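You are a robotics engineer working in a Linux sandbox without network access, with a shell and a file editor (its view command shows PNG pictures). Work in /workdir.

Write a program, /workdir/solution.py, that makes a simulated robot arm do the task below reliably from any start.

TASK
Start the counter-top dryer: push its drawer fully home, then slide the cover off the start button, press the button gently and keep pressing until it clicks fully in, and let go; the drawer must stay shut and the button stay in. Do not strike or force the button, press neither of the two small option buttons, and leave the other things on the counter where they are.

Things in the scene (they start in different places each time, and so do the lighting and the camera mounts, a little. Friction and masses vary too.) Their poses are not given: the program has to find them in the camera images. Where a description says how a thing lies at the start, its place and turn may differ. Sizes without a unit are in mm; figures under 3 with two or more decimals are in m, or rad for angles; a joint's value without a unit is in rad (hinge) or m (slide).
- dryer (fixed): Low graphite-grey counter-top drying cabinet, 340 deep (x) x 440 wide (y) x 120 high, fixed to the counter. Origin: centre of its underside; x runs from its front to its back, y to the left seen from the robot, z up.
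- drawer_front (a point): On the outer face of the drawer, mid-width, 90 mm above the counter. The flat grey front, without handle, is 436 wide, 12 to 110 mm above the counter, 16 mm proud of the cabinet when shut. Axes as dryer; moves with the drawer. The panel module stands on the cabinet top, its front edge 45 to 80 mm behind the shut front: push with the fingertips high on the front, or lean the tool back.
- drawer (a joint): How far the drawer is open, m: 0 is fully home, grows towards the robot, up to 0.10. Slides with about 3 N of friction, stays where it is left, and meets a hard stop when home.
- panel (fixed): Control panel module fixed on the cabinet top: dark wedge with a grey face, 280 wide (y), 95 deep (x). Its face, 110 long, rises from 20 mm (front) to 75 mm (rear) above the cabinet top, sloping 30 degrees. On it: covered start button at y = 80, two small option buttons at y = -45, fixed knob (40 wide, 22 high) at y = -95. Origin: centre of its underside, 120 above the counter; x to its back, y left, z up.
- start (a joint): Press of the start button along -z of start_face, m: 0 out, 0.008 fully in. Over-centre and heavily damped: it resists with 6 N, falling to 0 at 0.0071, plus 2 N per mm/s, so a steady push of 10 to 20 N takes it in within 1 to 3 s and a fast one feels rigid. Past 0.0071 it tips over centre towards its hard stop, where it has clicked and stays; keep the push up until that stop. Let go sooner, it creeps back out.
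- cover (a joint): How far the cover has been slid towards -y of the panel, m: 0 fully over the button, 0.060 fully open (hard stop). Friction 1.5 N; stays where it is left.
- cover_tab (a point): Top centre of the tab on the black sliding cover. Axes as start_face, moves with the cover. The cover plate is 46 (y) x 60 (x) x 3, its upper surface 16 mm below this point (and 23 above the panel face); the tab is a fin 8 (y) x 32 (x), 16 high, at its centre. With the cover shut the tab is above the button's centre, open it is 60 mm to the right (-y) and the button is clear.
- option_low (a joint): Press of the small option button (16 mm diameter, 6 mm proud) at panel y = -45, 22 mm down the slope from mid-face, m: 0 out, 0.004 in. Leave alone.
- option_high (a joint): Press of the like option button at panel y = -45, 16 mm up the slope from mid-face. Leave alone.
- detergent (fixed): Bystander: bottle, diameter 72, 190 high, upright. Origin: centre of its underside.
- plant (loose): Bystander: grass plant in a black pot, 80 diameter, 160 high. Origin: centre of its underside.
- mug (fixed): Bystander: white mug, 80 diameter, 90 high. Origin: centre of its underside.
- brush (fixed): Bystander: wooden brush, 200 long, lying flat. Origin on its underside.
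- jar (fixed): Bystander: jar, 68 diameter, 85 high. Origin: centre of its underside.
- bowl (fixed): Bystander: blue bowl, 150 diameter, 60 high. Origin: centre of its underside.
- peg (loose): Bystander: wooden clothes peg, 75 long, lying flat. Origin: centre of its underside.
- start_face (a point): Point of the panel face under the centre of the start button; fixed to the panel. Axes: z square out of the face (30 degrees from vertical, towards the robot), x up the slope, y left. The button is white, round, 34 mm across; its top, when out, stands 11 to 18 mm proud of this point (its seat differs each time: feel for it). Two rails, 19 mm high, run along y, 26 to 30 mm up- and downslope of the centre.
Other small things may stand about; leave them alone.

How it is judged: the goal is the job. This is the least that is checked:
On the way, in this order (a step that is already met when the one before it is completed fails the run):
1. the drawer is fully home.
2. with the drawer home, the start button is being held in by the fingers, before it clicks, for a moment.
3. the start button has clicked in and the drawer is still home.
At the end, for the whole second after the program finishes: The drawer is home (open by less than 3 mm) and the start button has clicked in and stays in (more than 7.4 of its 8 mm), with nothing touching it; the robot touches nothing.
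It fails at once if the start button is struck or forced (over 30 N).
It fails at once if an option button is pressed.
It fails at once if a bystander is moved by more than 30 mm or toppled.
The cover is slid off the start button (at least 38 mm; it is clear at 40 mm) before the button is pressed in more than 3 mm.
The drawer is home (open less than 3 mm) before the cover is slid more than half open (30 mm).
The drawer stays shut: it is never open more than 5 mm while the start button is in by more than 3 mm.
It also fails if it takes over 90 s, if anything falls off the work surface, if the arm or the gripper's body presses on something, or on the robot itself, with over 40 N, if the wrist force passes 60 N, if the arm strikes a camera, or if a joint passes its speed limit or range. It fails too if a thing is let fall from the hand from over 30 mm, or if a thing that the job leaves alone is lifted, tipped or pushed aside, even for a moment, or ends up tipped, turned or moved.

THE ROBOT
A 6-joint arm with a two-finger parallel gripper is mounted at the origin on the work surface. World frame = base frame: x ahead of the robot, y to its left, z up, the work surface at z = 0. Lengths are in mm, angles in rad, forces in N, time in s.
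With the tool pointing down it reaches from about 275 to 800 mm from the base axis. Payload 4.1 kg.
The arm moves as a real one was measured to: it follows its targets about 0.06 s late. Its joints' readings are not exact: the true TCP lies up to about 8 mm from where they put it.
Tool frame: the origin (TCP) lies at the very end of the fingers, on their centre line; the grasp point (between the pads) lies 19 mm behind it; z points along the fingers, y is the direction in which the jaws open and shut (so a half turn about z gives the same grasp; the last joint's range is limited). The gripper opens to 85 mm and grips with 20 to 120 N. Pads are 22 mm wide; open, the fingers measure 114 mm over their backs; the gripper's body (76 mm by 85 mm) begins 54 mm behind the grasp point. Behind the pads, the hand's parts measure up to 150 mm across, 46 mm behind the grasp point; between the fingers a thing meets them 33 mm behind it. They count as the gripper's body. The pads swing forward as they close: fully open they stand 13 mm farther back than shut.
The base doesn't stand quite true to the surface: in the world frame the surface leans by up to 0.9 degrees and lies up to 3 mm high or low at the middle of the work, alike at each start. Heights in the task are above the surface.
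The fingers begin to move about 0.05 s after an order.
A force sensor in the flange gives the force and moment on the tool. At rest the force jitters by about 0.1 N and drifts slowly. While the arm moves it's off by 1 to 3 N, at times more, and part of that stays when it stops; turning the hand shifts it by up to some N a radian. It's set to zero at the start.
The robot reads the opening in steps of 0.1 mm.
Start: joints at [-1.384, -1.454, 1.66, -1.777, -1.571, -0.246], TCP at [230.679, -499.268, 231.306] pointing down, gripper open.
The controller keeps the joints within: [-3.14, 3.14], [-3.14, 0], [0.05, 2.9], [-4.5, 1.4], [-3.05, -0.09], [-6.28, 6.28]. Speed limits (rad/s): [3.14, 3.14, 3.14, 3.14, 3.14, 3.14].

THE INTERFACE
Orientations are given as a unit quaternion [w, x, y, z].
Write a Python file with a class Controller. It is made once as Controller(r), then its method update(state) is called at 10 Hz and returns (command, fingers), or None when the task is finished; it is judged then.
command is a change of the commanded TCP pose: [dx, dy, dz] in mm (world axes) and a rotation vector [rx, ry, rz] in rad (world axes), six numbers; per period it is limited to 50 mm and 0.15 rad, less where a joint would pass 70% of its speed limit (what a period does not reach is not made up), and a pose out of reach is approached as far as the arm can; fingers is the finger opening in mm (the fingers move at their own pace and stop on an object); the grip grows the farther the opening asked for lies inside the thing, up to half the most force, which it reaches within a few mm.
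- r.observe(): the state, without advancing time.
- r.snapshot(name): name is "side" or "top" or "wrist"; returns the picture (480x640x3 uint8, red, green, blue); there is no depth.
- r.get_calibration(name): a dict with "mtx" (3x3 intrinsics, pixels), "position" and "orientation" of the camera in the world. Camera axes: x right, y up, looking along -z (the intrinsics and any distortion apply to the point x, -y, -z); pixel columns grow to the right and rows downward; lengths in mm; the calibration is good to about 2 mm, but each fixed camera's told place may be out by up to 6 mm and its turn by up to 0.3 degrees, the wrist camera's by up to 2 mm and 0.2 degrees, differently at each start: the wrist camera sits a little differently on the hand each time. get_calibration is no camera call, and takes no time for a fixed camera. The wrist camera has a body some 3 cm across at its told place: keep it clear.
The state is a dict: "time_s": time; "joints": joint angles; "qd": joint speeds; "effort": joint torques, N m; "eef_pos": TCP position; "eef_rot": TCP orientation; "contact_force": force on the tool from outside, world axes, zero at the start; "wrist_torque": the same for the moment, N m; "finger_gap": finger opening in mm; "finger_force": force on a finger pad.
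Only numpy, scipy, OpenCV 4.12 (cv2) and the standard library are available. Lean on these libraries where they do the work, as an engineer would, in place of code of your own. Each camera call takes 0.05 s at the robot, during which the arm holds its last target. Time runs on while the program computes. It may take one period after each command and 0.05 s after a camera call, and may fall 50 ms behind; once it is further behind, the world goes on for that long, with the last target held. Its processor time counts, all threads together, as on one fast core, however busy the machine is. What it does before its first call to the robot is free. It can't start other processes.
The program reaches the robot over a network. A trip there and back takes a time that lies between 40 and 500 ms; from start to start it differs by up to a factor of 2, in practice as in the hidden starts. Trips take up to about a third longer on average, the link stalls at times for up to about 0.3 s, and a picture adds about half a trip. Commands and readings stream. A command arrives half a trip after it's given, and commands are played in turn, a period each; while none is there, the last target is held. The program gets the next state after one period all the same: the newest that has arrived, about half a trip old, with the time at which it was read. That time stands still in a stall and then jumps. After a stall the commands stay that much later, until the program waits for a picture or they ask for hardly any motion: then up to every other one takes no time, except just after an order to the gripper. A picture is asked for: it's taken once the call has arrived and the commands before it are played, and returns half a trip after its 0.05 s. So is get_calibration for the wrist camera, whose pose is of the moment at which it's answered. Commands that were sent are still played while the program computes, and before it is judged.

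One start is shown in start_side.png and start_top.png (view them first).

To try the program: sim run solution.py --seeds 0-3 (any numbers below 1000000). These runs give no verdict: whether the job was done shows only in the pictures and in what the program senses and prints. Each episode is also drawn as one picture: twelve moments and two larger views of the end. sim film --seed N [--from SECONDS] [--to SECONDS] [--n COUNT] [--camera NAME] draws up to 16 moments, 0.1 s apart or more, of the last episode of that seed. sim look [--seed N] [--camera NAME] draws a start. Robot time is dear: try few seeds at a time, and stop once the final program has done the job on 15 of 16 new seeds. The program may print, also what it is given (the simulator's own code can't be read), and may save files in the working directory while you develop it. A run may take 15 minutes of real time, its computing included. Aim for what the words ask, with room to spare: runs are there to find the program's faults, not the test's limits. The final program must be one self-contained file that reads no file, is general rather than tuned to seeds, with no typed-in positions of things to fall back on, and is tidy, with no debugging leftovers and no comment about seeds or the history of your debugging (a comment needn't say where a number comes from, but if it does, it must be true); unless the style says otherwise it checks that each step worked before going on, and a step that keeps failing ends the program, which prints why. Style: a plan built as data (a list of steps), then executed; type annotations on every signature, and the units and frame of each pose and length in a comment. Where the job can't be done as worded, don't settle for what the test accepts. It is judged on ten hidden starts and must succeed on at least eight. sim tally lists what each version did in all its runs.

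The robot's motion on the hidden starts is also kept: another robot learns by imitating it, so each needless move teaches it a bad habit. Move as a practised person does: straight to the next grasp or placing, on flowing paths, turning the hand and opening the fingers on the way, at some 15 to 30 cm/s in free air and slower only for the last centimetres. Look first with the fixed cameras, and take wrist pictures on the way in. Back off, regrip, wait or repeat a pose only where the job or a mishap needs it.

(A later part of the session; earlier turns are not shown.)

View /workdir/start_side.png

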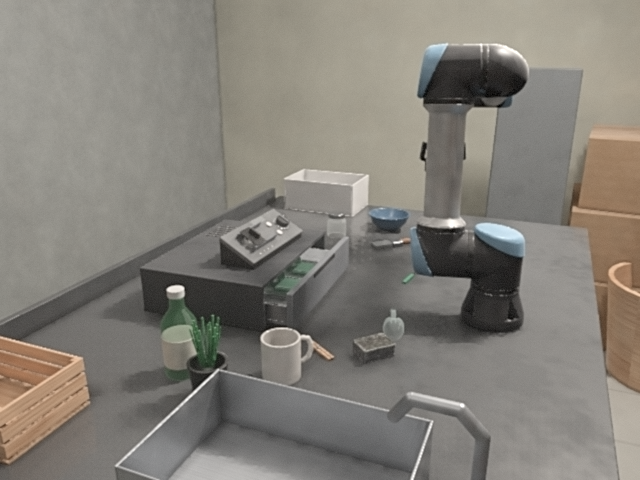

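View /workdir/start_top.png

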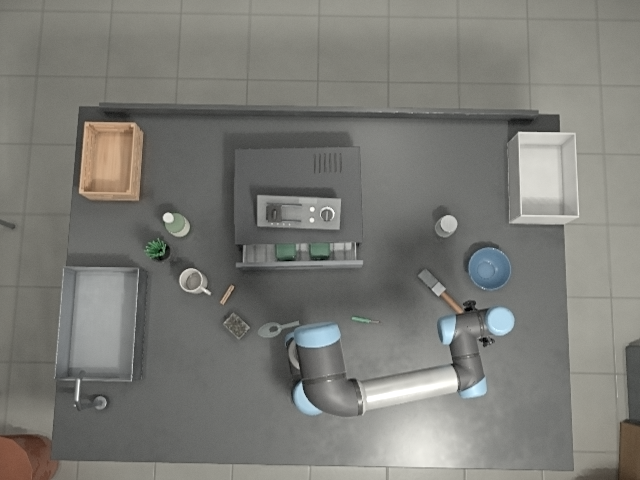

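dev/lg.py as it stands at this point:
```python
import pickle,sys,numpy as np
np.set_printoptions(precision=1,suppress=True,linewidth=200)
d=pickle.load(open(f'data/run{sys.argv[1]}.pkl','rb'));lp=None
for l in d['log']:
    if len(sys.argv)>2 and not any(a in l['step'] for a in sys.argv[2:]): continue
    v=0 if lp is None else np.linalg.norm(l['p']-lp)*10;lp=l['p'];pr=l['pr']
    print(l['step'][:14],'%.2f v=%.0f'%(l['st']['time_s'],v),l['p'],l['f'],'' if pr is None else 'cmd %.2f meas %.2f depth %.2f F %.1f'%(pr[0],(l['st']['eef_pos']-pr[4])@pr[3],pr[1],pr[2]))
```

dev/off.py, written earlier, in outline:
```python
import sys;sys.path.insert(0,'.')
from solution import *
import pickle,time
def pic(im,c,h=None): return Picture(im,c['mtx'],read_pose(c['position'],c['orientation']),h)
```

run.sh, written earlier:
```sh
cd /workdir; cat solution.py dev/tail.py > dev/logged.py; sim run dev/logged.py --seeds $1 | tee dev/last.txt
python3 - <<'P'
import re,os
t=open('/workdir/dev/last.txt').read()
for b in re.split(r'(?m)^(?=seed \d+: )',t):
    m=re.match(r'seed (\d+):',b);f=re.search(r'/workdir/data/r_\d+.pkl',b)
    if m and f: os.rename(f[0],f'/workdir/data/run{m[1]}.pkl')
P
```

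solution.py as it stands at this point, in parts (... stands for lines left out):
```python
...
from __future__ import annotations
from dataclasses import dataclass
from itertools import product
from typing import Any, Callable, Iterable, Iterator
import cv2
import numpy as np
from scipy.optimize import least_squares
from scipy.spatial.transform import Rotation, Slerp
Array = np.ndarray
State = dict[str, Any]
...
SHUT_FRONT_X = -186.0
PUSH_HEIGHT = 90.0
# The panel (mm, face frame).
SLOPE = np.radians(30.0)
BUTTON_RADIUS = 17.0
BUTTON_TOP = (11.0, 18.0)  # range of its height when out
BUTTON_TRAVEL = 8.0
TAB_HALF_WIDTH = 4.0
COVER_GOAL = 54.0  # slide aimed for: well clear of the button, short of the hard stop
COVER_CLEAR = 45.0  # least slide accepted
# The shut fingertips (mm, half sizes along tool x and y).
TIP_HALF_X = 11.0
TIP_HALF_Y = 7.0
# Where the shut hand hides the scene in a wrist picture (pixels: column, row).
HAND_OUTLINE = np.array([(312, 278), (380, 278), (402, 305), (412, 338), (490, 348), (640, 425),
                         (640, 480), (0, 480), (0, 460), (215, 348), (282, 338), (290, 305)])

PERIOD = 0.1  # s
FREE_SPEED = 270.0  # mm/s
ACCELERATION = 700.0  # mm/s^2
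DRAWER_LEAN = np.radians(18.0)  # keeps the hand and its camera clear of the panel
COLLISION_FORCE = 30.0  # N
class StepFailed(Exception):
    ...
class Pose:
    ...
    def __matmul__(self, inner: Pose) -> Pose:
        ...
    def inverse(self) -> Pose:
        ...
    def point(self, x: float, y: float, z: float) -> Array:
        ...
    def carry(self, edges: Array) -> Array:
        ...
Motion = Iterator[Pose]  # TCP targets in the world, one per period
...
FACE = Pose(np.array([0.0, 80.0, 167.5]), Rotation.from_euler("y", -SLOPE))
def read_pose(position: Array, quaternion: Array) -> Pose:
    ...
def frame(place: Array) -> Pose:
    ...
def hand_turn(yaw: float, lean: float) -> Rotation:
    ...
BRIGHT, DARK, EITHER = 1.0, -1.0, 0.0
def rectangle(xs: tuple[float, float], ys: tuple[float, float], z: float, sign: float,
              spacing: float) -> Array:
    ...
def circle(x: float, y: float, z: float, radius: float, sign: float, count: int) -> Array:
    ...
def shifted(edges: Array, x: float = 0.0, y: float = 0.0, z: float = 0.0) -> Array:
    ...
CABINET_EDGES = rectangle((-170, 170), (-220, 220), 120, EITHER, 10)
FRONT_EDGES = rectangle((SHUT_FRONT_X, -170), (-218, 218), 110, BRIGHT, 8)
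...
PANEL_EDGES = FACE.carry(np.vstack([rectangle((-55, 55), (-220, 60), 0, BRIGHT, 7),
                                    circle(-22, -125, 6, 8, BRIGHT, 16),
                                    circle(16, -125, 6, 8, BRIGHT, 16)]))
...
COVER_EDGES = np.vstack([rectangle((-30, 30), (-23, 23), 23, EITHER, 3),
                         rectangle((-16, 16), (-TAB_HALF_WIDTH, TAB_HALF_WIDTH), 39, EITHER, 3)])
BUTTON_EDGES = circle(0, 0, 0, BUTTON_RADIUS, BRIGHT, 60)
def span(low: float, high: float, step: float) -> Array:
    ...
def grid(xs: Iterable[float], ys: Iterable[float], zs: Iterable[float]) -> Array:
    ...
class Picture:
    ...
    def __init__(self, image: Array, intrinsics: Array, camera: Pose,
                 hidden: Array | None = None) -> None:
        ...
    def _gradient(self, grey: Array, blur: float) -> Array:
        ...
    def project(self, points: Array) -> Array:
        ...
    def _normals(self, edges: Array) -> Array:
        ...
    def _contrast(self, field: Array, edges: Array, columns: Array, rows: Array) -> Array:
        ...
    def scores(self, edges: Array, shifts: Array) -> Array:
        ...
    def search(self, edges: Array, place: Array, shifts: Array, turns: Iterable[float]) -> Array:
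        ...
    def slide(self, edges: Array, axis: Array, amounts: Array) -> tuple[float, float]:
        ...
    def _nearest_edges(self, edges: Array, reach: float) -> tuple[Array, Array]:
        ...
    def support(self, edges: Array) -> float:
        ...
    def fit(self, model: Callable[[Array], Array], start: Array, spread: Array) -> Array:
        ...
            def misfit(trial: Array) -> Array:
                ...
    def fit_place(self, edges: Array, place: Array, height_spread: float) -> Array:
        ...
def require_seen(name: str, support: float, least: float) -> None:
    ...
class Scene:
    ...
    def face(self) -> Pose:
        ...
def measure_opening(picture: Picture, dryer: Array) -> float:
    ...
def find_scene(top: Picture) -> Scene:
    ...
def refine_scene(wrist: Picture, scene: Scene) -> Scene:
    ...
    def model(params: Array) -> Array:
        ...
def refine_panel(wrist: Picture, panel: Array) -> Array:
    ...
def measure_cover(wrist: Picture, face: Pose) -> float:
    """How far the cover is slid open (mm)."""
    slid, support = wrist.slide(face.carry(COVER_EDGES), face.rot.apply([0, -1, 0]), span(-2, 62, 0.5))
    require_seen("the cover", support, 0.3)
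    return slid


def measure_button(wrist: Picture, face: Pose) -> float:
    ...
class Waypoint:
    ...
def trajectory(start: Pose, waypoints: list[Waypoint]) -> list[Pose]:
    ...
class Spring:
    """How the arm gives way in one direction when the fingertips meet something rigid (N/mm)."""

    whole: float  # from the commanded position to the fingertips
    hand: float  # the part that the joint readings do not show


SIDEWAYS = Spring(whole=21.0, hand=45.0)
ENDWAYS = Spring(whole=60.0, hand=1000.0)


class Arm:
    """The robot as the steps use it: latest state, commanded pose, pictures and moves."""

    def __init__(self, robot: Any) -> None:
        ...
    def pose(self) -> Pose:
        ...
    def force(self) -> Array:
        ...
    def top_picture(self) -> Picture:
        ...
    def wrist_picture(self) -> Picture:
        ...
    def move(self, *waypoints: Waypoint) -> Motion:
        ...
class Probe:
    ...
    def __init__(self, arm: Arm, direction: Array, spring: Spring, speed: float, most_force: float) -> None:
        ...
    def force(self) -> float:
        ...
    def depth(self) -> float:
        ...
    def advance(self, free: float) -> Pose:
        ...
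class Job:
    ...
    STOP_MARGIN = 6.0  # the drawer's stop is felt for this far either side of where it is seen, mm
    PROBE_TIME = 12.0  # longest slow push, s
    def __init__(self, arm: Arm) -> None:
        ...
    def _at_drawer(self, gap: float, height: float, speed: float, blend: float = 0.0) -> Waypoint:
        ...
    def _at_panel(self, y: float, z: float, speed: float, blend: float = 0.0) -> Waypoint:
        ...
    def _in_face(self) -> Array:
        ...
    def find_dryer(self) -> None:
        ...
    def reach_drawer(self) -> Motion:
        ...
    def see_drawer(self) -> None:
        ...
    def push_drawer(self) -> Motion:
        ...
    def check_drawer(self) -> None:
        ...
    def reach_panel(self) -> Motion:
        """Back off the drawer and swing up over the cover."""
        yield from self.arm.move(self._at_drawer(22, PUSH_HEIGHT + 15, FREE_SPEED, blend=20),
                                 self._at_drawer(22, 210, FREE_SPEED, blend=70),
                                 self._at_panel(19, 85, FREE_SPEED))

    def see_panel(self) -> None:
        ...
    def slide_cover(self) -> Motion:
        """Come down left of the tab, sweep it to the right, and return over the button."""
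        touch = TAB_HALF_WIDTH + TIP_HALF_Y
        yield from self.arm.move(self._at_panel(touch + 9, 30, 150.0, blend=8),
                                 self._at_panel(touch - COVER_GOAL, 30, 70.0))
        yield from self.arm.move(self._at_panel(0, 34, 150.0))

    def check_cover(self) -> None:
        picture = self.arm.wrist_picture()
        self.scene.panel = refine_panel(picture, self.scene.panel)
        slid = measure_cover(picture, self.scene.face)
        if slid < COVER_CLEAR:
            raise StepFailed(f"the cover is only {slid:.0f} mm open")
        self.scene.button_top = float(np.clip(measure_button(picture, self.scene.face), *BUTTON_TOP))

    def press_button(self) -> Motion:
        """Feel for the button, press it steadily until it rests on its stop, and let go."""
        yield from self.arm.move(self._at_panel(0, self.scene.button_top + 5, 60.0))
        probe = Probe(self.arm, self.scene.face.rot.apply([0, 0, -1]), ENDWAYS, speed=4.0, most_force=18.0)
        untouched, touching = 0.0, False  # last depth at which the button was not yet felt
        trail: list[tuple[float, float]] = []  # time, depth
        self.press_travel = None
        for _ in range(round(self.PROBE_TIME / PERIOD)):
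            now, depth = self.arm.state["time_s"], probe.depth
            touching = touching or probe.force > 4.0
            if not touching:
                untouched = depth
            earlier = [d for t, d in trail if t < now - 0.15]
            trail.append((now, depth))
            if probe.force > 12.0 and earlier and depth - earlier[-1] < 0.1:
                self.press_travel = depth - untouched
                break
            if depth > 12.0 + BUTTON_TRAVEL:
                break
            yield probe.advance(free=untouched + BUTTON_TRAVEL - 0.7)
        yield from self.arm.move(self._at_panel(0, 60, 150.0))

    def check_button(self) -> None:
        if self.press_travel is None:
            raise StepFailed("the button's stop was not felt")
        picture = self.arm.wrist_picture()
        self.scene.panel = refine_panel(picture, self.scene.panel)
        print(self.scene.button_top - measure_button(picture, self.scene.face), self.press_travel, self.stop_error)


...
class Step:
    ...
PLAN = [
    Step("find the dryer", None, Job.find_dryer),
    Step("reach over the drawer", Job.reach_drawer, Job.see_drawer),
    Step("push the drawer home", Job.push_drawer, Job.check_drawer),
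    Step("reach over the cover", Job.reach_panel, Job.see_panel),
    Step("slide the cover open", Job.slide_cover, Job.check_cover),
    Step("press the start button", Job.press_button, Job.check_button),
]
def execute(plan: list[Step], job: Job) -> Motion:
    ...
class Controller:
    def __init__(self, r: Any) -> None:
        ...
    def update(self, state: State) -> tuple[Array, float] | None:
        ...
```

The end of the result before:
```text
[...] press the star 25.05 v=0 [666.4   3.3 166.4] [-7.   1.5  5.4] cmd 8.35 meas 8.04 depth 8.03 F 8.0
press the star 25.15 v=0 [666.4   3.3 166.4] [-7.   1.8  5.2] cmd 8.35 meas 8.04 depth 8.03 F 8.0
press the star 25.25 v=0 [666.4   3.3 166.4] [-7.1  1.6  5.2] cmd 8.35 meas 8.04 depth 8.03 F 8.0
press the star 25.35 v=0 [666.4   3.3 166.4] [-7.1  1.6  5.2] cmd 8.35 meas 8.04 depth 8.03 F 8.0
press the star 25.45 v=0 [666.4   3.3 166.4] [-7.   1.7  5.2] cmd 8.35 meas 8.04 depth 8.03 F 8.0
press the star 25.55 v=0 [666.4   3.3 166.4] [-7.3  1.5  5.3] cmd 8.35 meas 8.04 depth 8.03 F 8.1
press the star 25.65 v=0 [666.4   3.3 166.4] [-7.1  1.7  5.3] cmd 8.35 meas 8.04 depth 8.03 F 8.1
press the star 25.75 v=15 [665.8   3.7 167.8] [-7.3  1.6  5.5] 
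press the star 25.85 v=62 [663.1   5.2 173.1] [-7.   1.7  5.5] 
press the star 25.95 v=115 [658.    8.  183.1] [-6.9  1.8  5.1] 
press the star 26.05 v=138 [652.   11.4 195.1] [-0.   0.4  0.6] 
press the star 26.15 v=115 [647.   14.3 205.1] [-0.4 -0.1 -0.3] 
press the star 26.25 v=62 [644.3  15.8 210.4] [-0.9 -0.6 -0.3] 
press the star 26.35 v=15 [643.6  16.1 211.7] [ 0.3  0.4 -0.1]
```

```bash
cd /workdir; python3 dev/lg.py 3 press | head -45;  cat > dev/rp.py <<'E'
import sys;sys.path.insert(0,'dev')
from off import *
def load(n):
    d=pickle.load(open(f'data/run{n}.pkl','rb'));st=d['st0'];c=d['wrist_c']
    mount=read_pose(st['eef_pos'],st['eef_rot']).inverse()@read_pose(c['position'],c['orientation'])
    P=[pic(d['pics'][0]['im'],d['top_c'])]+[Picture(q['im'],c['mtx'],read_pose(q['st']['eef_pos'],q['st']['eef_rot'])@mount,HAND_OUTLINE) for q in d['pics'][1:]]
    return d,P
if __name__=='__main__':
  rows=[]
  for n in sys.argv[1:]:
    d,P=load(n);I=[q['im'] for q in d['pics']]
    s=find_scene(P[0]);print(n,s);s=refine_scene(P[1],s);print(s)
    L=[draw(I[1],P[1],frame(s.panel).carry(PANEL_EDGES),frame(s.dryer).carry(CABINET_EDGES),frame(s.dryer).carry(shifted(FRONT_EDGES,-s.opening)),s=1.5)]
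    for k in range(2,len(P)):
        p=P[k];s.panel=refine_panel(p,s.panel);c=measure_cover(p,s.face);b=measure_button(p,s.face) if k>2 else 0;print(s.panel,c,b)
        L.append(draw(I[k],p,frame(s.panel).carry(PANEL_EDGES),s.face.carry(shifted(COVER_EDGES,0,-c)),s.face.carry(shifted(BUTTON_EDGES,0,0,b))[::2 if k>2 else 100],s=1.5))
    rows.append(np.hstack(L[-3:])[:620])
  cv2.imwrite('pics/w.png',np.vstack(rows))
E
python3 dev/rp.py 2 3
```

View /workdir/pics/w.png

View /workdir/pics/film_23_2.png

```text
press the star 12.48 v=0 [565.4 115.1 191.4] [0. 0. 0.] 
press the star 12.58 v=44 [567.6 115.1 187.5] [ 0.1 -0.  -0.1] 
press the star 12.69 v=57 [570.5 115.  182.5] [-0.2  0.1  0.1] 
press the star 12.78 v=44 [572.7 115.  178.7] [-0.3  0.2  0.2] 
press the star 12.88 v=16 [573.5 114.9 177.3] [-0.   0.7 -0.3] 
press the star 12.98 v=0 [573.5 114.9 177.3] [ 0.5  0.5 -0.2] cmd 0.00 meas -8.66 depth -8.66 F -0.5
press the star 13.08 v=4 [573.7 114.9 176.9] [-0.2  0.4 -0.1] cmd 0.40 meas -3.53 depth -3.53 F 0.0
press the star 13.19 v=4 [573.9 114.9 176.6] [ 0.1  0.2 -0.2] cmd 0.80 meas -0.50 depth -0.50 F -0.2
press the star 13.29 v=4 [574.1 114.9 176.2] [-0.1  0.1  0. ] cmd 1.20 meas 0.09 depth 0.09 F 0.1
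press the star 13.38 v=4 [574.3 114.9 175.9] [0.2 0.1 0.1] cmd 1.60 meas 0.24 depth 0.24 F -0.1
press the star 13.48 v=4 [574.5 114.9 175.5] [0.3 0.2 0.3] cmd 2.00 meas 0.62 depth 0.62 F 0.1
press the star 13.59 v=4 [574.7 114.9 175.2] [ 0.2  0.3 -0.6] cmd 2.40 meas 1.05 depth 1.06 F -0.6
press the star 13.68 v=4 [574.9 114.9 174.9] [0.3 0.5 0.1] cmd 2.80 meas 1.42 depth 1.42 F -0.0
press the star 13.78 v=4 [575.1 114.9 174.5] [-0.2  0.2  0.3] cmd 3.20 meas 1.82 depth 1.82 F 0.4
press the star 13.88 v=4 [575.3 114.9 174.2] [0.1 0.6 0.1] cmd 3.60 meas 2.22 depth 2.22 F 0.0
press the star 13.98 v=4 [575.5 114.9 173.8] [-0.3  0.7  0.2] cmd 4.00 meas 2.62 depth 2.62 F 0.3
press the star 14.09 v=4 [575.7 114.9 173.5] [-0.4  0.8  0. ] cmd 4.40 meas 3.06 depth 3.06 F 0.2
press the star 14.18 v=4 [575.9 114.9 173.1] [-0.4  0.9  0.3] cmd 4.80 meas 3.43 depth 3.43 F 0.5
press the star 14.28 v=4 [576.1 114.9 172.8] [0.1 0.7 0. ] cmd 5.20 meas 3.82 depth 3.82 F -0.0
press the star 14.38 v=4 [576.3 114.9 172.4] [-7.7  0.3  5.8] cmd 5.60 meas 4.03 depth 4.02 F 8.9
press the star 14.49 v=4 [576.5 114.9 172.1] [-10.2   0.    7.6] cmd 6.00 meas 4.34 depth 4.33 F 11.7
press the star 14.58 v=4 [576.7 114.9 171.7] [-11.6  -0.3   8.3] cmd 6.40 meas 4.65 depth 4.64 F 13.0
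press the star 14.68 v=4 [576.9 114.9 171.4] [-12.2  -0.2   8.3] cmd 6.80 meas 5.04 depth 5.03 F 13.3
press the star 14.78 v=4 [577.1 114.9 171. ] [-12.4  -0.5   8.2] cmd 7.20 meas 5.42 depth 5.41 F 13.3
press the star 14.88 v=4 [577.3 114.9 170.7] [-12.5  -0.3   8.4] cmd 7.60 meas 5.82 depth 5.81 F 13.5
press the star 14.98 v=4 [577.5 114.9 170.4] [-12.   -0.5   8.3] cmd 8.00 meas 6.22 depth 6.21 F 13.2
press the star 15.09 v=4 [577.7 114.9 170. ] [-11.8  -0.8   7.9] cmd 8.40 meas 6.66 depth 6.65 F 12.7
press the star 15.18 v=4 [577.9 114.9 169.7] [-11.3  -0.6   8.1] cmd 8.80 meas 7.04 depth 7.02 F 12.7
press the star 15.28 v=4 [578.1 114.9 169.3] [-11.1  -0.8   7.9] cmd 9.20 meas 7.44 depth 7.43 F 12.3
press the star 15.39 v=4 [578.3 114.9 169. ] [-10.4  -0.6   7.8] cmd 9.60 meas 7.89 depth 7.88 F 12.0
press the star 15.48 v=4 [578.5 114.9 168.6] [-10.1  -0.7   7.2] cmd 10.00 meas 8.27 depth 8.26 F 11.3
press the star 15.59 v=4 [578.7 114.9 168.3] [-9.8 -1.   7. ] cmd 10.40 meas 8.71 depth 8.70 F 11.0
press the star 15.68 v=4 [578.9 114.9 167.9] [-9.  -0.6  7. ] cmd 10.80 meas 9.09 depth 9.08 F 10.6
press the star 15.78 v=4 [579.1 114.9 167.6] [-8.1 -0.6  6.8] cmd 11.20 meas 9.50 depth 9.49 F 9.9
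press the star 15.88 v=2 [579.2 114.9 167.4] [-8.1 -0.8  6.5] cmd 11.42 meas 9.92 depth 9.91 F 9.7
press the star 15.99 v=0 [579.2 114.9 167.4] [-7.5 -0.9  6.2] cmd 11.42 meas 10.36 depth 10.35 F 9.1
press the star 16.09 v=0 [579.2 114.9 167.4] [-7.5 -0.8  5.5] cmd 11.42 meas 10.78 depth 10.77 F 8.5
press the star 16.18 v=0 [579.2 114.9 167.4] [-5.  -1.   4.3] cmd 11.42 meas 11.09 depth 11.09 F 6.2
press the star 16.28 v=2 [579.3 114.9 167.3] [-1.8 -0.4  2.2] cmd 11.58 meas 11.28 depth 11.28 F 2.8
press the star 16.39 v=1 [579.3 114.9 167.2] [-0.5 -0.3  1.1] cmd 11.66 meas 11.36 depth 11.36 F 1.2
press the star 16.48 v=0 [579.3 114.9 167.2] [ 0.3 -0.   0.7] cmd 11.69 meas 11.39 depth 11.39 F 0.5
press the star 16.57 v=1 [579.3 114.9 167.1] [-0.7 -0.1  1.1] cmd 11.76 meas 11.46 depth 11.46 F 1.3
press the star 16.68 v=1 [579.4 114.9 167. ] [-0.8 -0.2  1. ] cmd 11.87 meas 11.57 depth 11.57 F 1.3
press the star 16.79 v=1 [579.4 114.9 166.9] [-0.4 -0.   0.6] cmd 11.94 meas 11.64 depth 11.64 F 0.7
press the star 16.89 v=1 [579.5 114.9 166.9] [-0.7  0.1  0.4] cmd 12.01 meas 11.71 depth 11.71 F 0.6
2 Scene(dryer=array([ 704.39, -109.22,   -0.  ,   -0.37]), panel=array([643.47, -65.58,   0.  ,  -0.5 ]), opening=49.0, button_top=18.0)
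Scene(dryer=array([ 690.49, -115.1 ,   -6.55,   -0.38]), panel=array([628.62, -68.58,  -6.55,  -0.51]), opening=50.0, button_top=18.0)
[628.88 -68.53  -4.47  -0.52] 5.0 0
[630.64 -68.31  -7.72  -0.51] 62.0 9.75
3 Scene(dryer=array([663.77,  44.51,   0.  ,   0.1 ]), panel=array([586.82,  31.45,   0.  ,   0.  ]), opening=53.0, button_top=18.0)
Scene(dryer=array([660.5 ,  48.41,  -5.96,   0.1 ]), panel=array([581.18,  36.25,  -5.96,  -0.  ]), opening=54.0, button_top=18.0)
[581.25  35.07  -4.2   -0.01] 2.5 0
[580.97  34.9   -4.07  -0.01] 58.0 8.25
```

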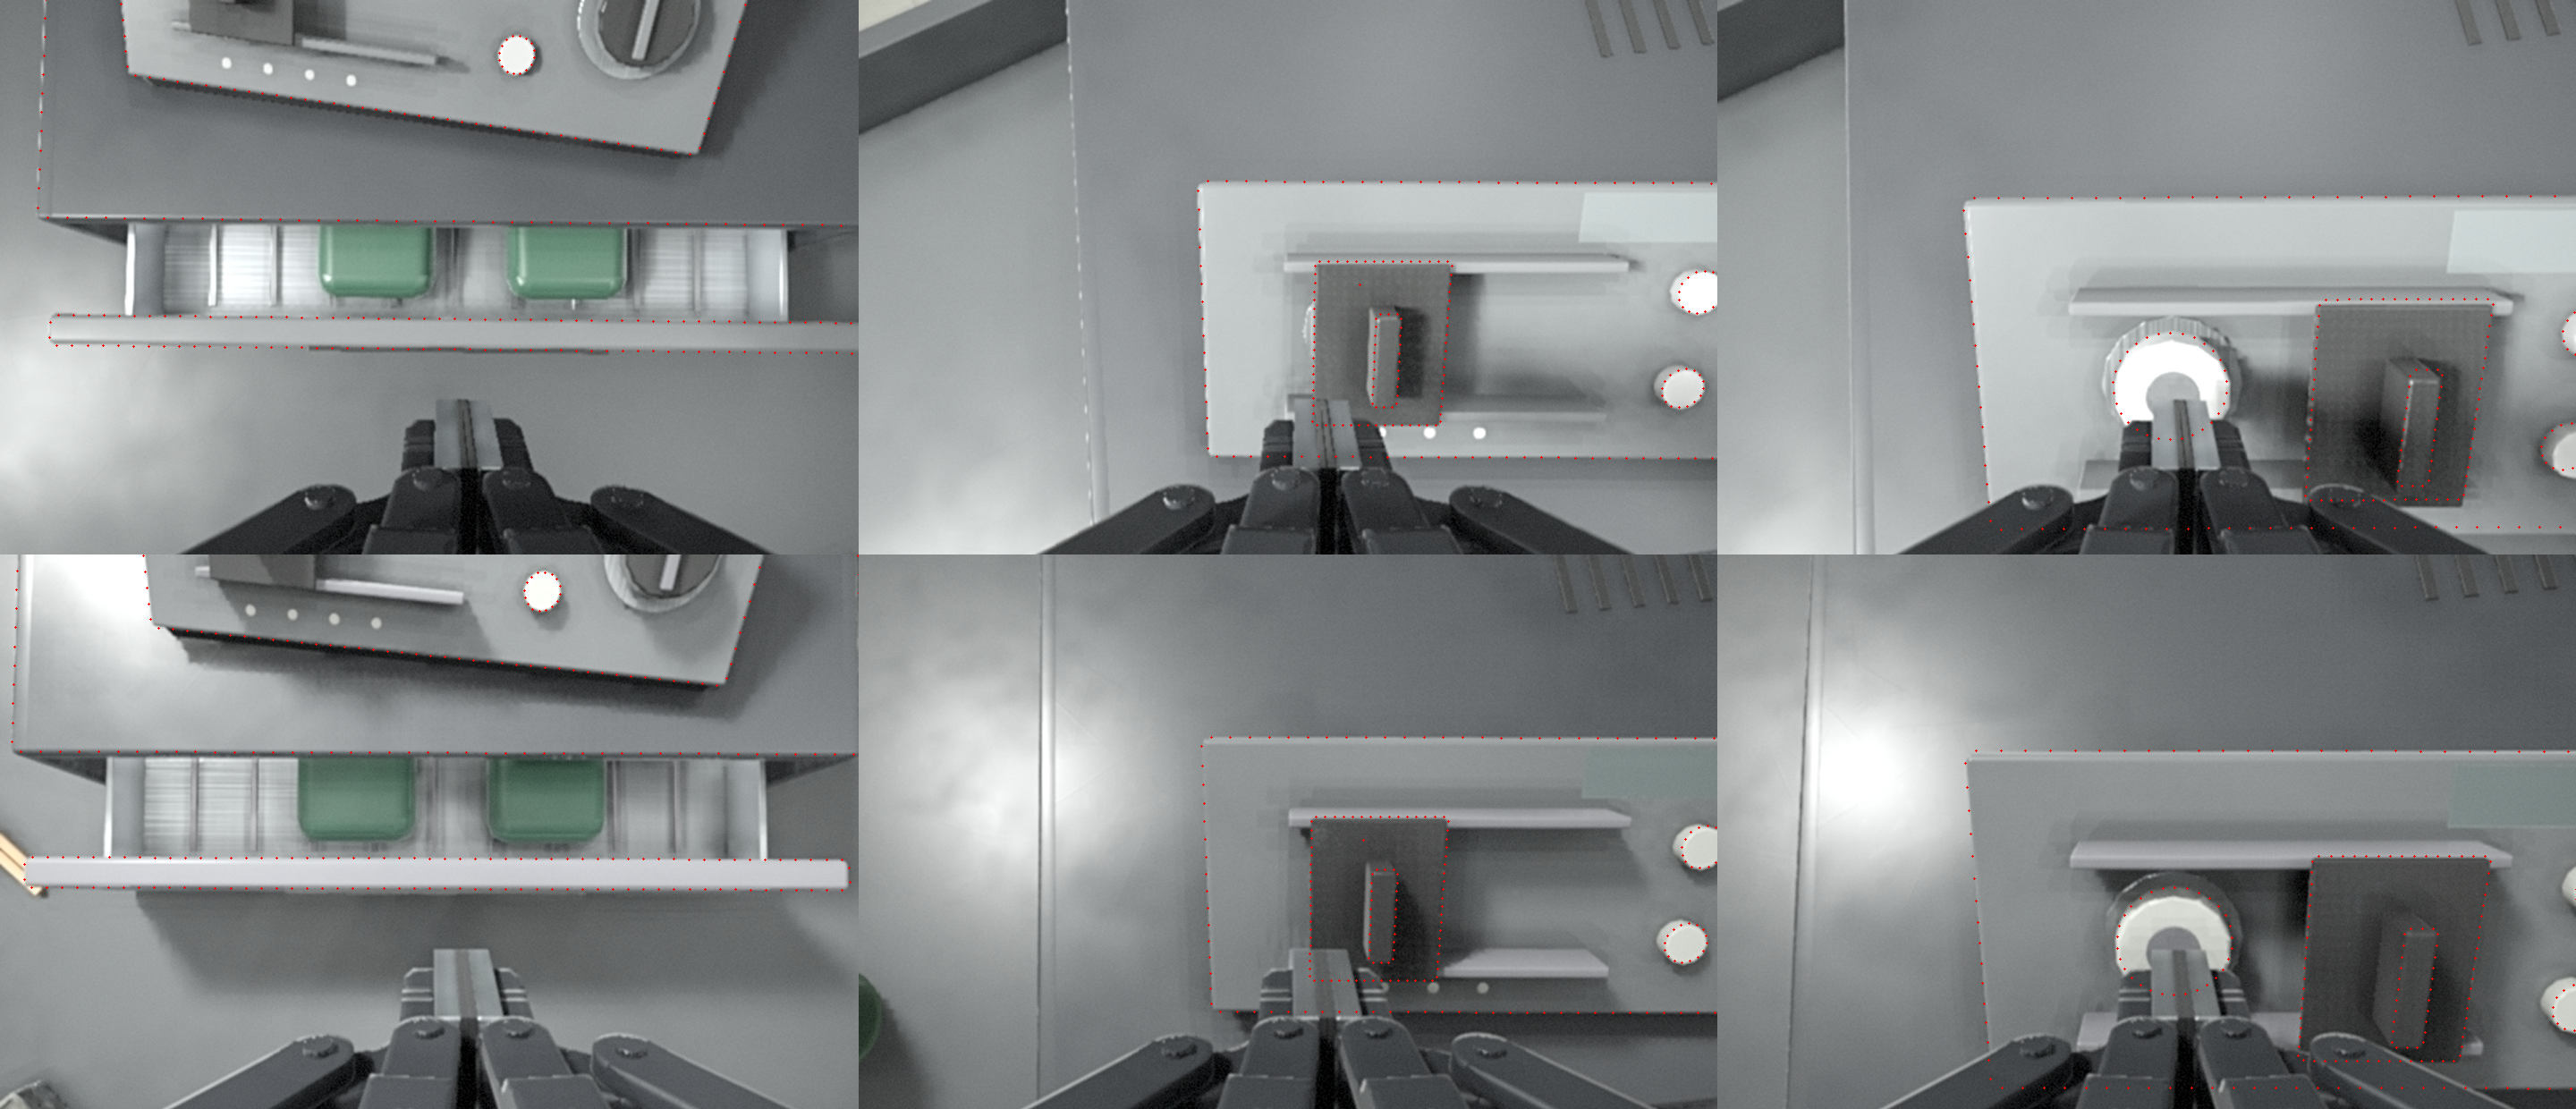

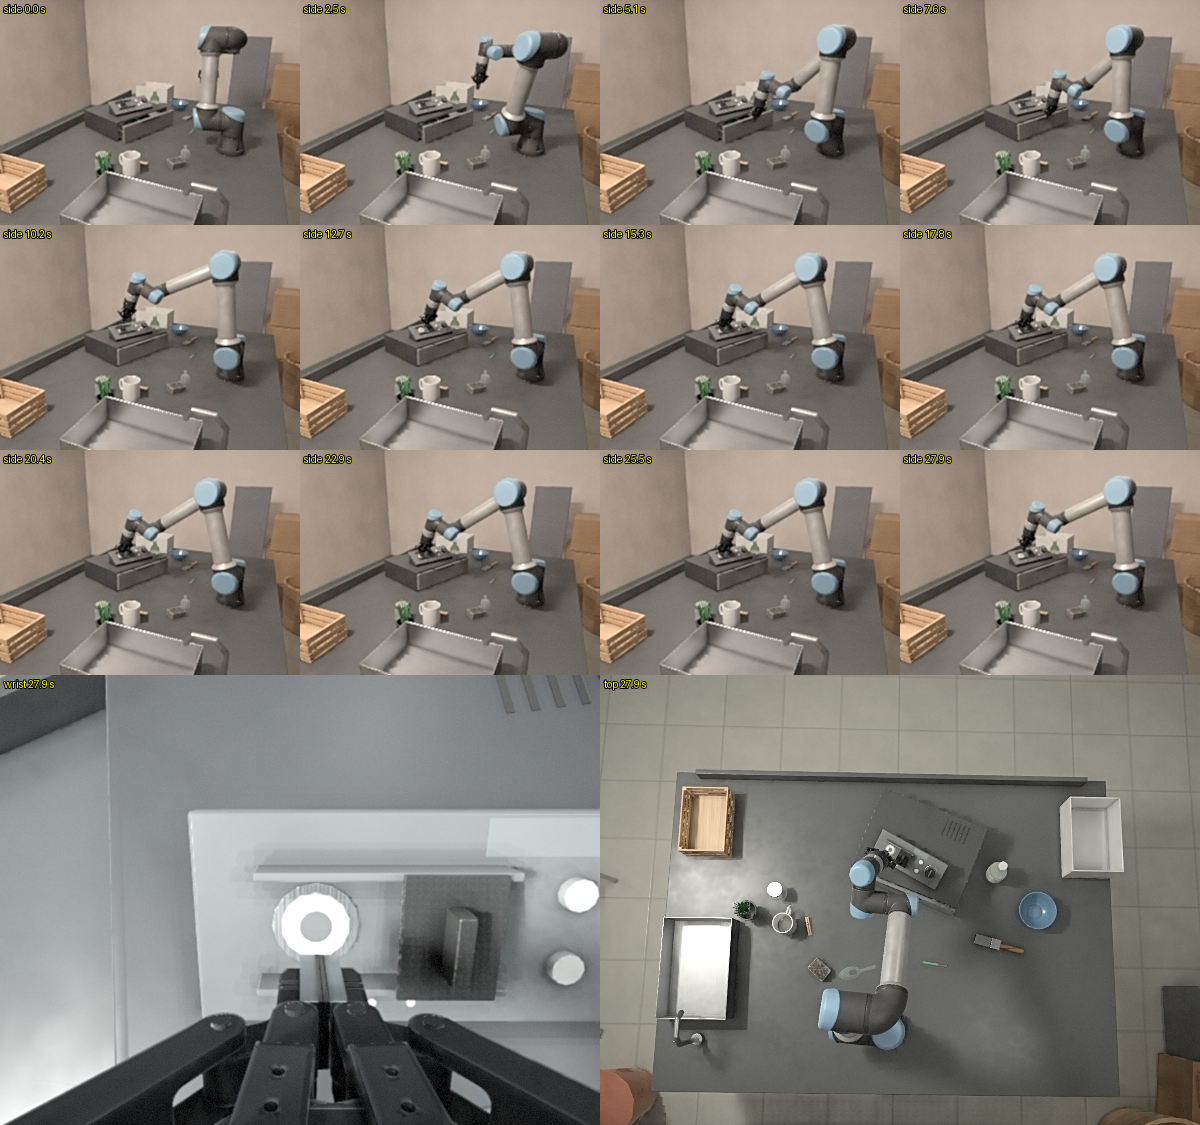

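```bash
cd /workdir; python3 dev/lg.py 3 slide "over the" | tail -48 | cut -c1-90; cat > dev/z.py <<'E'
import sys;sys.path.insert(0,'dev')
from rp import *
L=[]
for n in (2,3):
    d,P=load(n);L.append(cv2.resize(d['pics'][3]['im'][130:420,170:640,::-1],None,fx=3.5,fy=3.5,interpolation=cv2.INTER_CUBIC))
cv2.imwrite('pics/z1.png',np.vstack(L))
E
python3 dev/z.py
```

View /workdir/pics/z1.png

```text
reach over the 2.25 v=270 [ 350.1 -125.6  259.3] [-0.2 -0.1 -0.3] 
reach over the 2.35 v=270 [ 358.2 -100.   261.2] [-0.3  0.9 -0.7] 
reach over the 2.45 v=270 [366.4 -74.3 263.1] [-1.4 -0.6 -0.4] 
reach over the 2.54 v=270 [374.6 -48.7 265.1] [-1.7 -0.7 -0. ] 
reach over the 2.66 v=257 [382.4 -24.3 266.9] [-0.4 -0.1 -2.2] 
reach over the 2.76 v=209 [388.8  -4.4 268.4] [-1.   0.1  0.2] 
reach over the 2.85 v=140 [393.    8.9 269.4] [-0.3 -0.3 -0.6] 
reach over the 2.96 v=70 [395.2  15.5 269.9] [-0.6 -0.6 -1.4] 
reach over the 3.05 v=18 [395.7  17.2 270. ] [-2.1 -0.8 -0.6] 
reach over the 7.88 v=1981 [465.2  29.2  84.9] [-22.   -1.7  16.4] 
reach over the 7.99 v=65 [459.7  28.6  88.4] [-25.4  -1.7  18.5] 
reach over the 8.08 v=121 [450.6  27.7  96.4] [-25.6  -2.   18.3] 
reach over the 8.19 v=144 [444.2  27.1 109.2] [-6.8 -2.2  1.5] 
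reach over the 8.28 v=179 [443.1  27.  127.1] [0.7 1.  0. ] 
reach over the 8.38 v=230 [443.7  27.7 150.1] [ 0.4 -0.   0.4] 
reach over the 8.48 v=234 [447.6  32.1 172.8] [ 0.3  0.6 -0.7] 
reach over the 8.59 v=213 [454.9  40.3 191.1] [ 0.3  0.6 -0.3] 
reach over the 8.69 v=215 [465.6  52.5 205.3] [ 0.2  0.8 -0.2] 
reach over the 8.79 v=240 [480.   68.8 215.4] [-0.1  0.4  0. ] 
reach over the 8.89 v=263 [497.   87.9 221.5] [ 0.6  0.1 -0.1] 
reach over the 8.99 v=243 [512.7 105.7 226.6] [ 1.2 -0.4  0.5] 
reach over the 9.09 v=194 [525.3 119.9 230.7] [0.5 0.2 0.2] 
reach over the 9.19 v=129 [533.7 129.4 233.4] [ 0.2 -0.   0.9] 
reach over the 9.28 v=65 [537.9 134.2 234.8] [0.1 0.8 0.3] 
reach over the 9.38 v=16 [538.9 135.3 235.1] [-0.3  0.6 -0.2] 
slide the cove 9.85 v=16 [539.8 135.3 233.8] [0. 0. 0.] 
slide the cove 9.95 v=64 [543.1 135.3 228.3] [-0.  -0.3  0.1] 
slide the cove 10.04 v=119 [549.3 135.3 218.1] [-0.1 -0.  -0. ] 
slide the cove 10.14 v=141 [556.6 135.2 206. ] [-0.5  0.   0.2] 
slide the cove 10.25 v=120 [562.8 135.2 195.7] [-0.6 -0.8 -0. ] 
slide the cove 10.35 v=70 [566.1 132.2 190.3] [-0.7 -0.1 -0.2] 
slide the cove 10.44 v=65 [566.7 125.8 189.3] [-1.3 -0.2 -0.2] 
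slide the cove 10.55 v=68 [566.7 119.  189.3] [0.  0.5 0.1] 
slide the cove 10.64 v=67 [566.7 112.3 189.3] [-0.3  0.1 -0.7] 
slide the cove 10.74 v=67 [566.6 105.6 189.3] [ 0.5  0.6 -0.7] 
slide the cove 10.85 v=67 [566.6  98.9 189.3] [-2.7  2.8  2.1] 
slide the cove 10.95 v=67 [566.5  92.1 189.3] [-2.9  2.7  1.2] 
slide the cove 11.04 v=67 [566.5  85.4 189.3] [-3.3  2.   2.3] 
slide the cove 11.14 v=67 [566.5  78.7 189.3] [-3.   1.9  1.9] 
slide the cove 11.24 v=50 [566.5  73.8 189.3] [-4.2  2.6  2.7] 
slide the cove 11.35 v=16 [566.4  72.1 189.3] [-3.9  2.8  3.2] 
slide the cove 11.44 v=12 [566.4  73.4 189.4] [-3.9  2.7  2.7] 
slide the cove 11.54 v=49 [566.2  78.3 189.8] [-3.1  2.   3.1] 
slide the cove 11.65 v=96 [565.8  87.8 190.5] [-2.9  1.9  3.2] 
slide the cove 11.75 v=118 [565.3  99.5 191.5] [-0.1  0.1 -0.7] 
slide the cove 11.84 v=96 [564.9 109.  192.2] [ 0.1  0.4 -0.9] 
slide the cove 11.94 v=49 [564.7 113.9 192.6] [ 0.6  0.6 -0.2] 
slide the cove 12.05 v=12 [564.7 115.2 192.7] [-0.  -0.6 -0.4]
```

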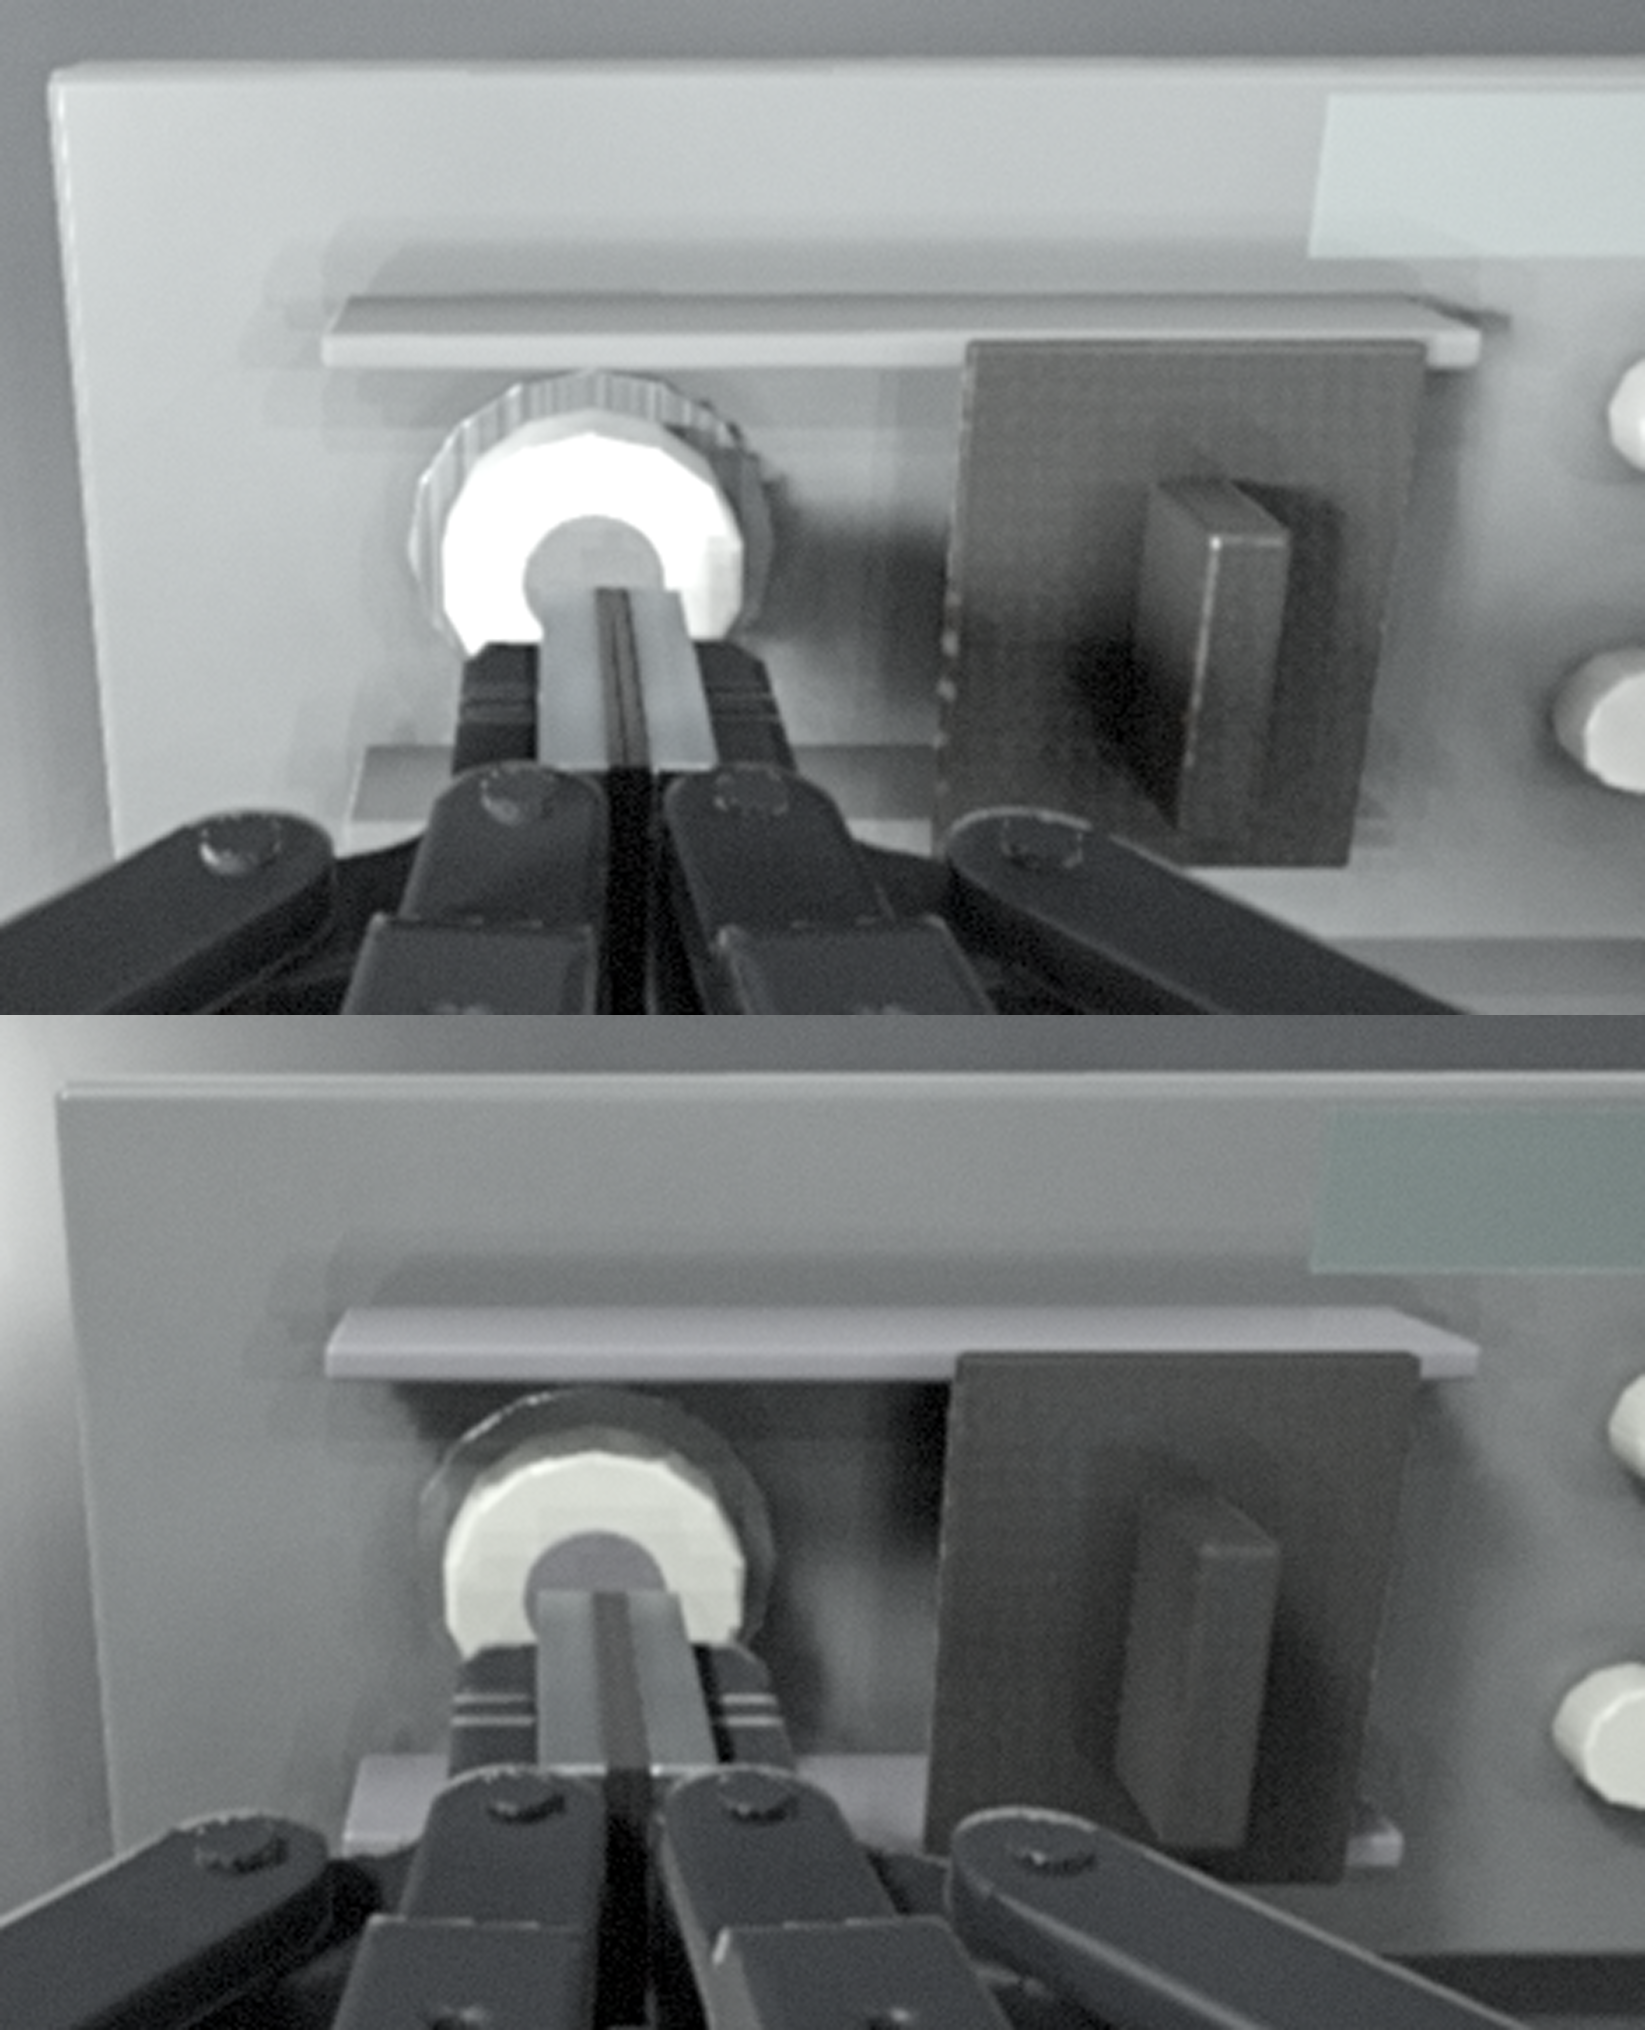

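```bash
cd /workdir; python3 - <<'E'
s=open('solution.py').read()
def R(a,b):
    global s
    assert s.count(a)==1,a
    s=s.replace(a,b)
R("COVER_GOAL = 54.0","COVER_GOAL = 57.0")
R("TIP_HALF_Y = 7.0","TIP_HALF_Y = 14.5")
R("ENDWAYS = Spring(whole=60.0, hand=1000.0)","ENDWAYS = Spring(whole=24.0, hand=100.0)")
R("self._at_panel(19, 85, FREE_SPEED))","self._at_panel(-40, 105, FREE_SPEED))")
R("""self._at_panel(touch + 9, 30, 150.0, blend=8),""","""self._at_panel(touch + 6, 58, 200.0, blend=15),
                                 self._at_panel(touch + 6, 31, 150.0, blend=6),""")
R("touch - COVER_GOAL, 30,","touch - COVER_GOAL, 31,")
R("""        self.scene.panel = refine_panel(picture, self.scene.panel)
        slid""","""        slid""")
R("self.scene.button_top = float(np.clip(measure_button(picture, self.scene.face), *BUTTON_TOP))","pass")
R("depth > 12.0 + BUTTON_TRAVEL","depth > 17.0 + BUTTON_TRAVEL")
R("""        self.scene.panel = refine_panel(picture, self.scene.panel)
        print(self.scene.button_top - measure_button(picture, self.scene.face), self.press_travel, self.stop_error)
""","")
R("    require_seen(\"the cover\", support, 0.3)\n","")
open('solution.py','w').write(s)
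E
bash dev/run.sh 6-7;  bash dev/run.sh 18-19; python3 dev/lg.py 7 press | tail -32 | cut -c1-130
```

```text
seed 6: ran (24.41 s, 0.42 s of it while the program computed)
  peaks (forces smoothed over 0.04 s; joint_speed as a share of its limit): {'wrist_N': 30.69, 'joint_speed': 0.28}
  printed:
    The dryer is started.
    {'stop_error': 4.775826005240102, 'press_travel': 8.279156419141959} {'dryer': [681.14, -23.83, -4.62, -0.02], 'panel': [604.75, -42.72, -3.33, -0.04], 'opening': 40.0, 'button_top': 18.0}
    /workdir/data/r_15245948833.pkl
seed 7: ran (21.43 s, 0.28 s of it while the program computed)
  peaks (forces smoothed over 0.04 s; joint_speed as a share of its limit): {'wrist_N': 32.03, 'joint_speed': 0.29}
  printed:
    The dryer is started.
    {'stop_error': 1.1640455877501275, 'press_travel': 8.281055386389204} {'dryer': [633.31, 72.26, -7.86, -0.07], 'panel': [559.43, 108.77, -6.08, 0.02], 'opening': 31.0, 'button_top': 18.0}
    /workdir/data/r_15242701696.pkl
seed 6 drawn, picture: /workdir/pics/film_25_6.png
seed 7 drawn, picture: /workdir/pics/film_25_7.png
2 run
seed 18: ran (21.03 s, 0.4 s of it while the program computed)
  peaks (forces smoothed over 0.04 s; joint_speed as a share of its limit): {'wrist_N': 30.57, 'joint_speed': 0.28}
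  printed:
    The dryer is started.
    {'stop_error': 5.5348202526031205, 'press_travel': 8.166406241009245} {'dryer': [681.23, -22.63, -5.25, -0.13], 'panel': [614.77, -14.05, -4.21, -0.11], 'opening': 34.0, 'button_top': 18.0}
    /workdir/data/r_15267064521.pkl
seed 19: ran (5.4 s, 0.23 s of it while the program computed)
  peaks (forces smoothed over 0.04 s; joint_speed as a share of its limit): {'wrist_N': 1.1, 'joint_speed': 0.25}
  printed:
    Could not reach over the drawer (try 1 of 1): the drawer's front is not clearly seen (5% of its outline).
    Stopped: the dryer is not started.
    {'stop_error': None, 'press_travel': None} {'dryer': [714.61, 76.36, -0.0, -0.16], 'panel': [642.32, 108.23, -0.0, -0.15], 'opening': 51.0, 'button_top': 18.0}
    /workdir/data/r_15254158604.pkl
seed 18 drawn, picture: /workdir/pics/film_27_18.png
seed 19 drawn, picture: /workdir/pics/film_27_19.png
2 run
press the star 16.47 v=4 [552.7 188.7 170.9] [-5.7 -0.8  4.3] cmd 12.00 meas 10.41 depth 10.35 F 6.5
press the star 16.57 v=4 [552.9 188.7 170.6] [-9.4 -1.4  6.6] cmd 12.40 meas 10.63 depth 10.52 F 10.4
press the star 16.67 v=4 [553.1 188.7 170.3] [-10.7  -1.8   7.5] cmd 12.80 meas 10.94 depth 10.82 F 11.8
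press the star 16.77 v=4 [553.3 188.7 169.9] [-11.4  -2.    7.6] cmd 13.20 meas 11.30 depth 11.18 F 12.2
press the star 16.87 v=4 [553.5 188.7 169.6] [-11.2  -2.3   7.9] cmd 13.60 meas 11.68 depth 11.56 F 12.4
press the star 16.97 v=4 [553.7 188.7 169.2] [-11.5  -2.2   8. ] cmd 14.00 meas 12.08 depth 11.96 F 12.7
press the star 17.07 v=4 [553.9 188.7 168.9] [-11.5  -2.2   7.6] cmd 14.40 meas 12.49 depth 12.36 F 12.4
press the star 17.17 v=4 [554.1 188.7 168.5] [-11.3  -2.5   7.8] cmd 14.80 meas 12.89 depth 12.76 F 12.4
press the star 17.27 v=4 [554.3 188.7 168.2] [-10.6  -2.1   7.5] cmd 15.20 meas 13.30 depth 13.18 F 11.8
press the star 17.37 v=4 [554.5 188.7 167.8] [-10.7  -2.1   7.7] cmd 15.60 meas 13.69 depth 13.57 F 12.1
press the star 17.47 v=4 [554.7 188.7 167.5] [-10.2  -2.1   7. ] cmd 16.00 meas 14.12 depth 14.00 F 11.2
press the star 17.57 v=4 [554.9 188.7 167.1] [-9.9 -1.8  6.9] cmd 16.40 meas 14.53 depth 14.43 F 10.9
press the star 17.66 v=4 [555.1 188.7 166.8] [-9.5 -1.9  6.6] cmd 16.80 meas 14.90 depth 14.80 F 10.5
press the star 17.76 v=4 [555.3 188.7 166.4] [-9.3 -1.7  6.4] cmd 17.20 meas 15.31 depth 15.21 F 10.2
press the star 17.87 v=4 [555.5 188.7 166.1] [-8.8 -1.6  5.7] cmd 17.60 meas 15.76 depth 15.66 F 9.3
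press the star 17.97 v=4 [555.7 188.7 165.8] [-8.4 -1.5  5.9] cmd 18.00 meas 16.17 depth 16.08 F 9.3
press the star 18.07 v=1 [555.8 188.7 165.6] [-8.1 -1.5  5.9] cmd 18.14 meas 16.59 depth 16.50 F 9.2
press the star 18.16 v=0 [555.8 188.7 165.6] [-8.2 -1.5  5.5] cmd 18.14 meas 16.96 depth 16.87 F 8.9
press the star 18.27 v=0 [555.8 188.7 165.6] [-7.5 -1.8  5.5] cmd 18.14 meas 17.43 depth 17.34 F 8.5
press the star 18.36 v=3 [555.9 188.7 165.4] [-5.9 -1.6  4. ] cmd 18.45 meas 17.76 depth 17.70 F 6.4
press the star 18.47 v=3 [556.  188.7 165.1] [-2.6 -0.9  1.6] cmd 18.72 meas 18.00 depth 17.97 F 2.7
press the star 18.57 v=1 [556.1 188.7 165. ] [-0.7 -0.6  0.2] cmd 18.82 meas 18.08 depth 18.07 F 0.5
press the star 18.67 v=1 [556.1 188.7 165. ] [-1.2 -0.9  0.9] cmd 18.92 meas 18.18 depth 18.17 F 1.3
press the star 18.77 v=2 [556.2 188.7 164.8] [-4.7 -1.2  3.6] cmd 19.09 meas 18.40 depth 18.34 F 5.5
press the star 18.87 v=0 [556.2 188.7 164.8] [-8.9 -1.7  6.9] cmd 19.12 meas 18.48 depth 18.37 F 10.4
press the star 18.96 v=17 [555.4 188.7 166.2] [-10.8  -2.2   7.8] 
press the star 19.06 v=67 [552.  188.7 172.1] [-13.3  -2.7   9.4] 
press the star 19.17 v=123 [545.9 188.6 182.8] [-15.7  -3.1  11.3] 
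press the star 19.27 v=146 [538.6 188.5 195.4] [-2.  -1.1  0.3] 
press the star 19.37 v=123 [532.4 188.4 206.1] [ 0.2  0.3 -1.4] 
press the star 19.47 v=67 [529.  188.3 211.9] [ 0.5 -0.2 -1.5] 
press the star 19.57 v=17 [528.2 188.3 213.4] [ 0.2  0.5 -1.2]
```

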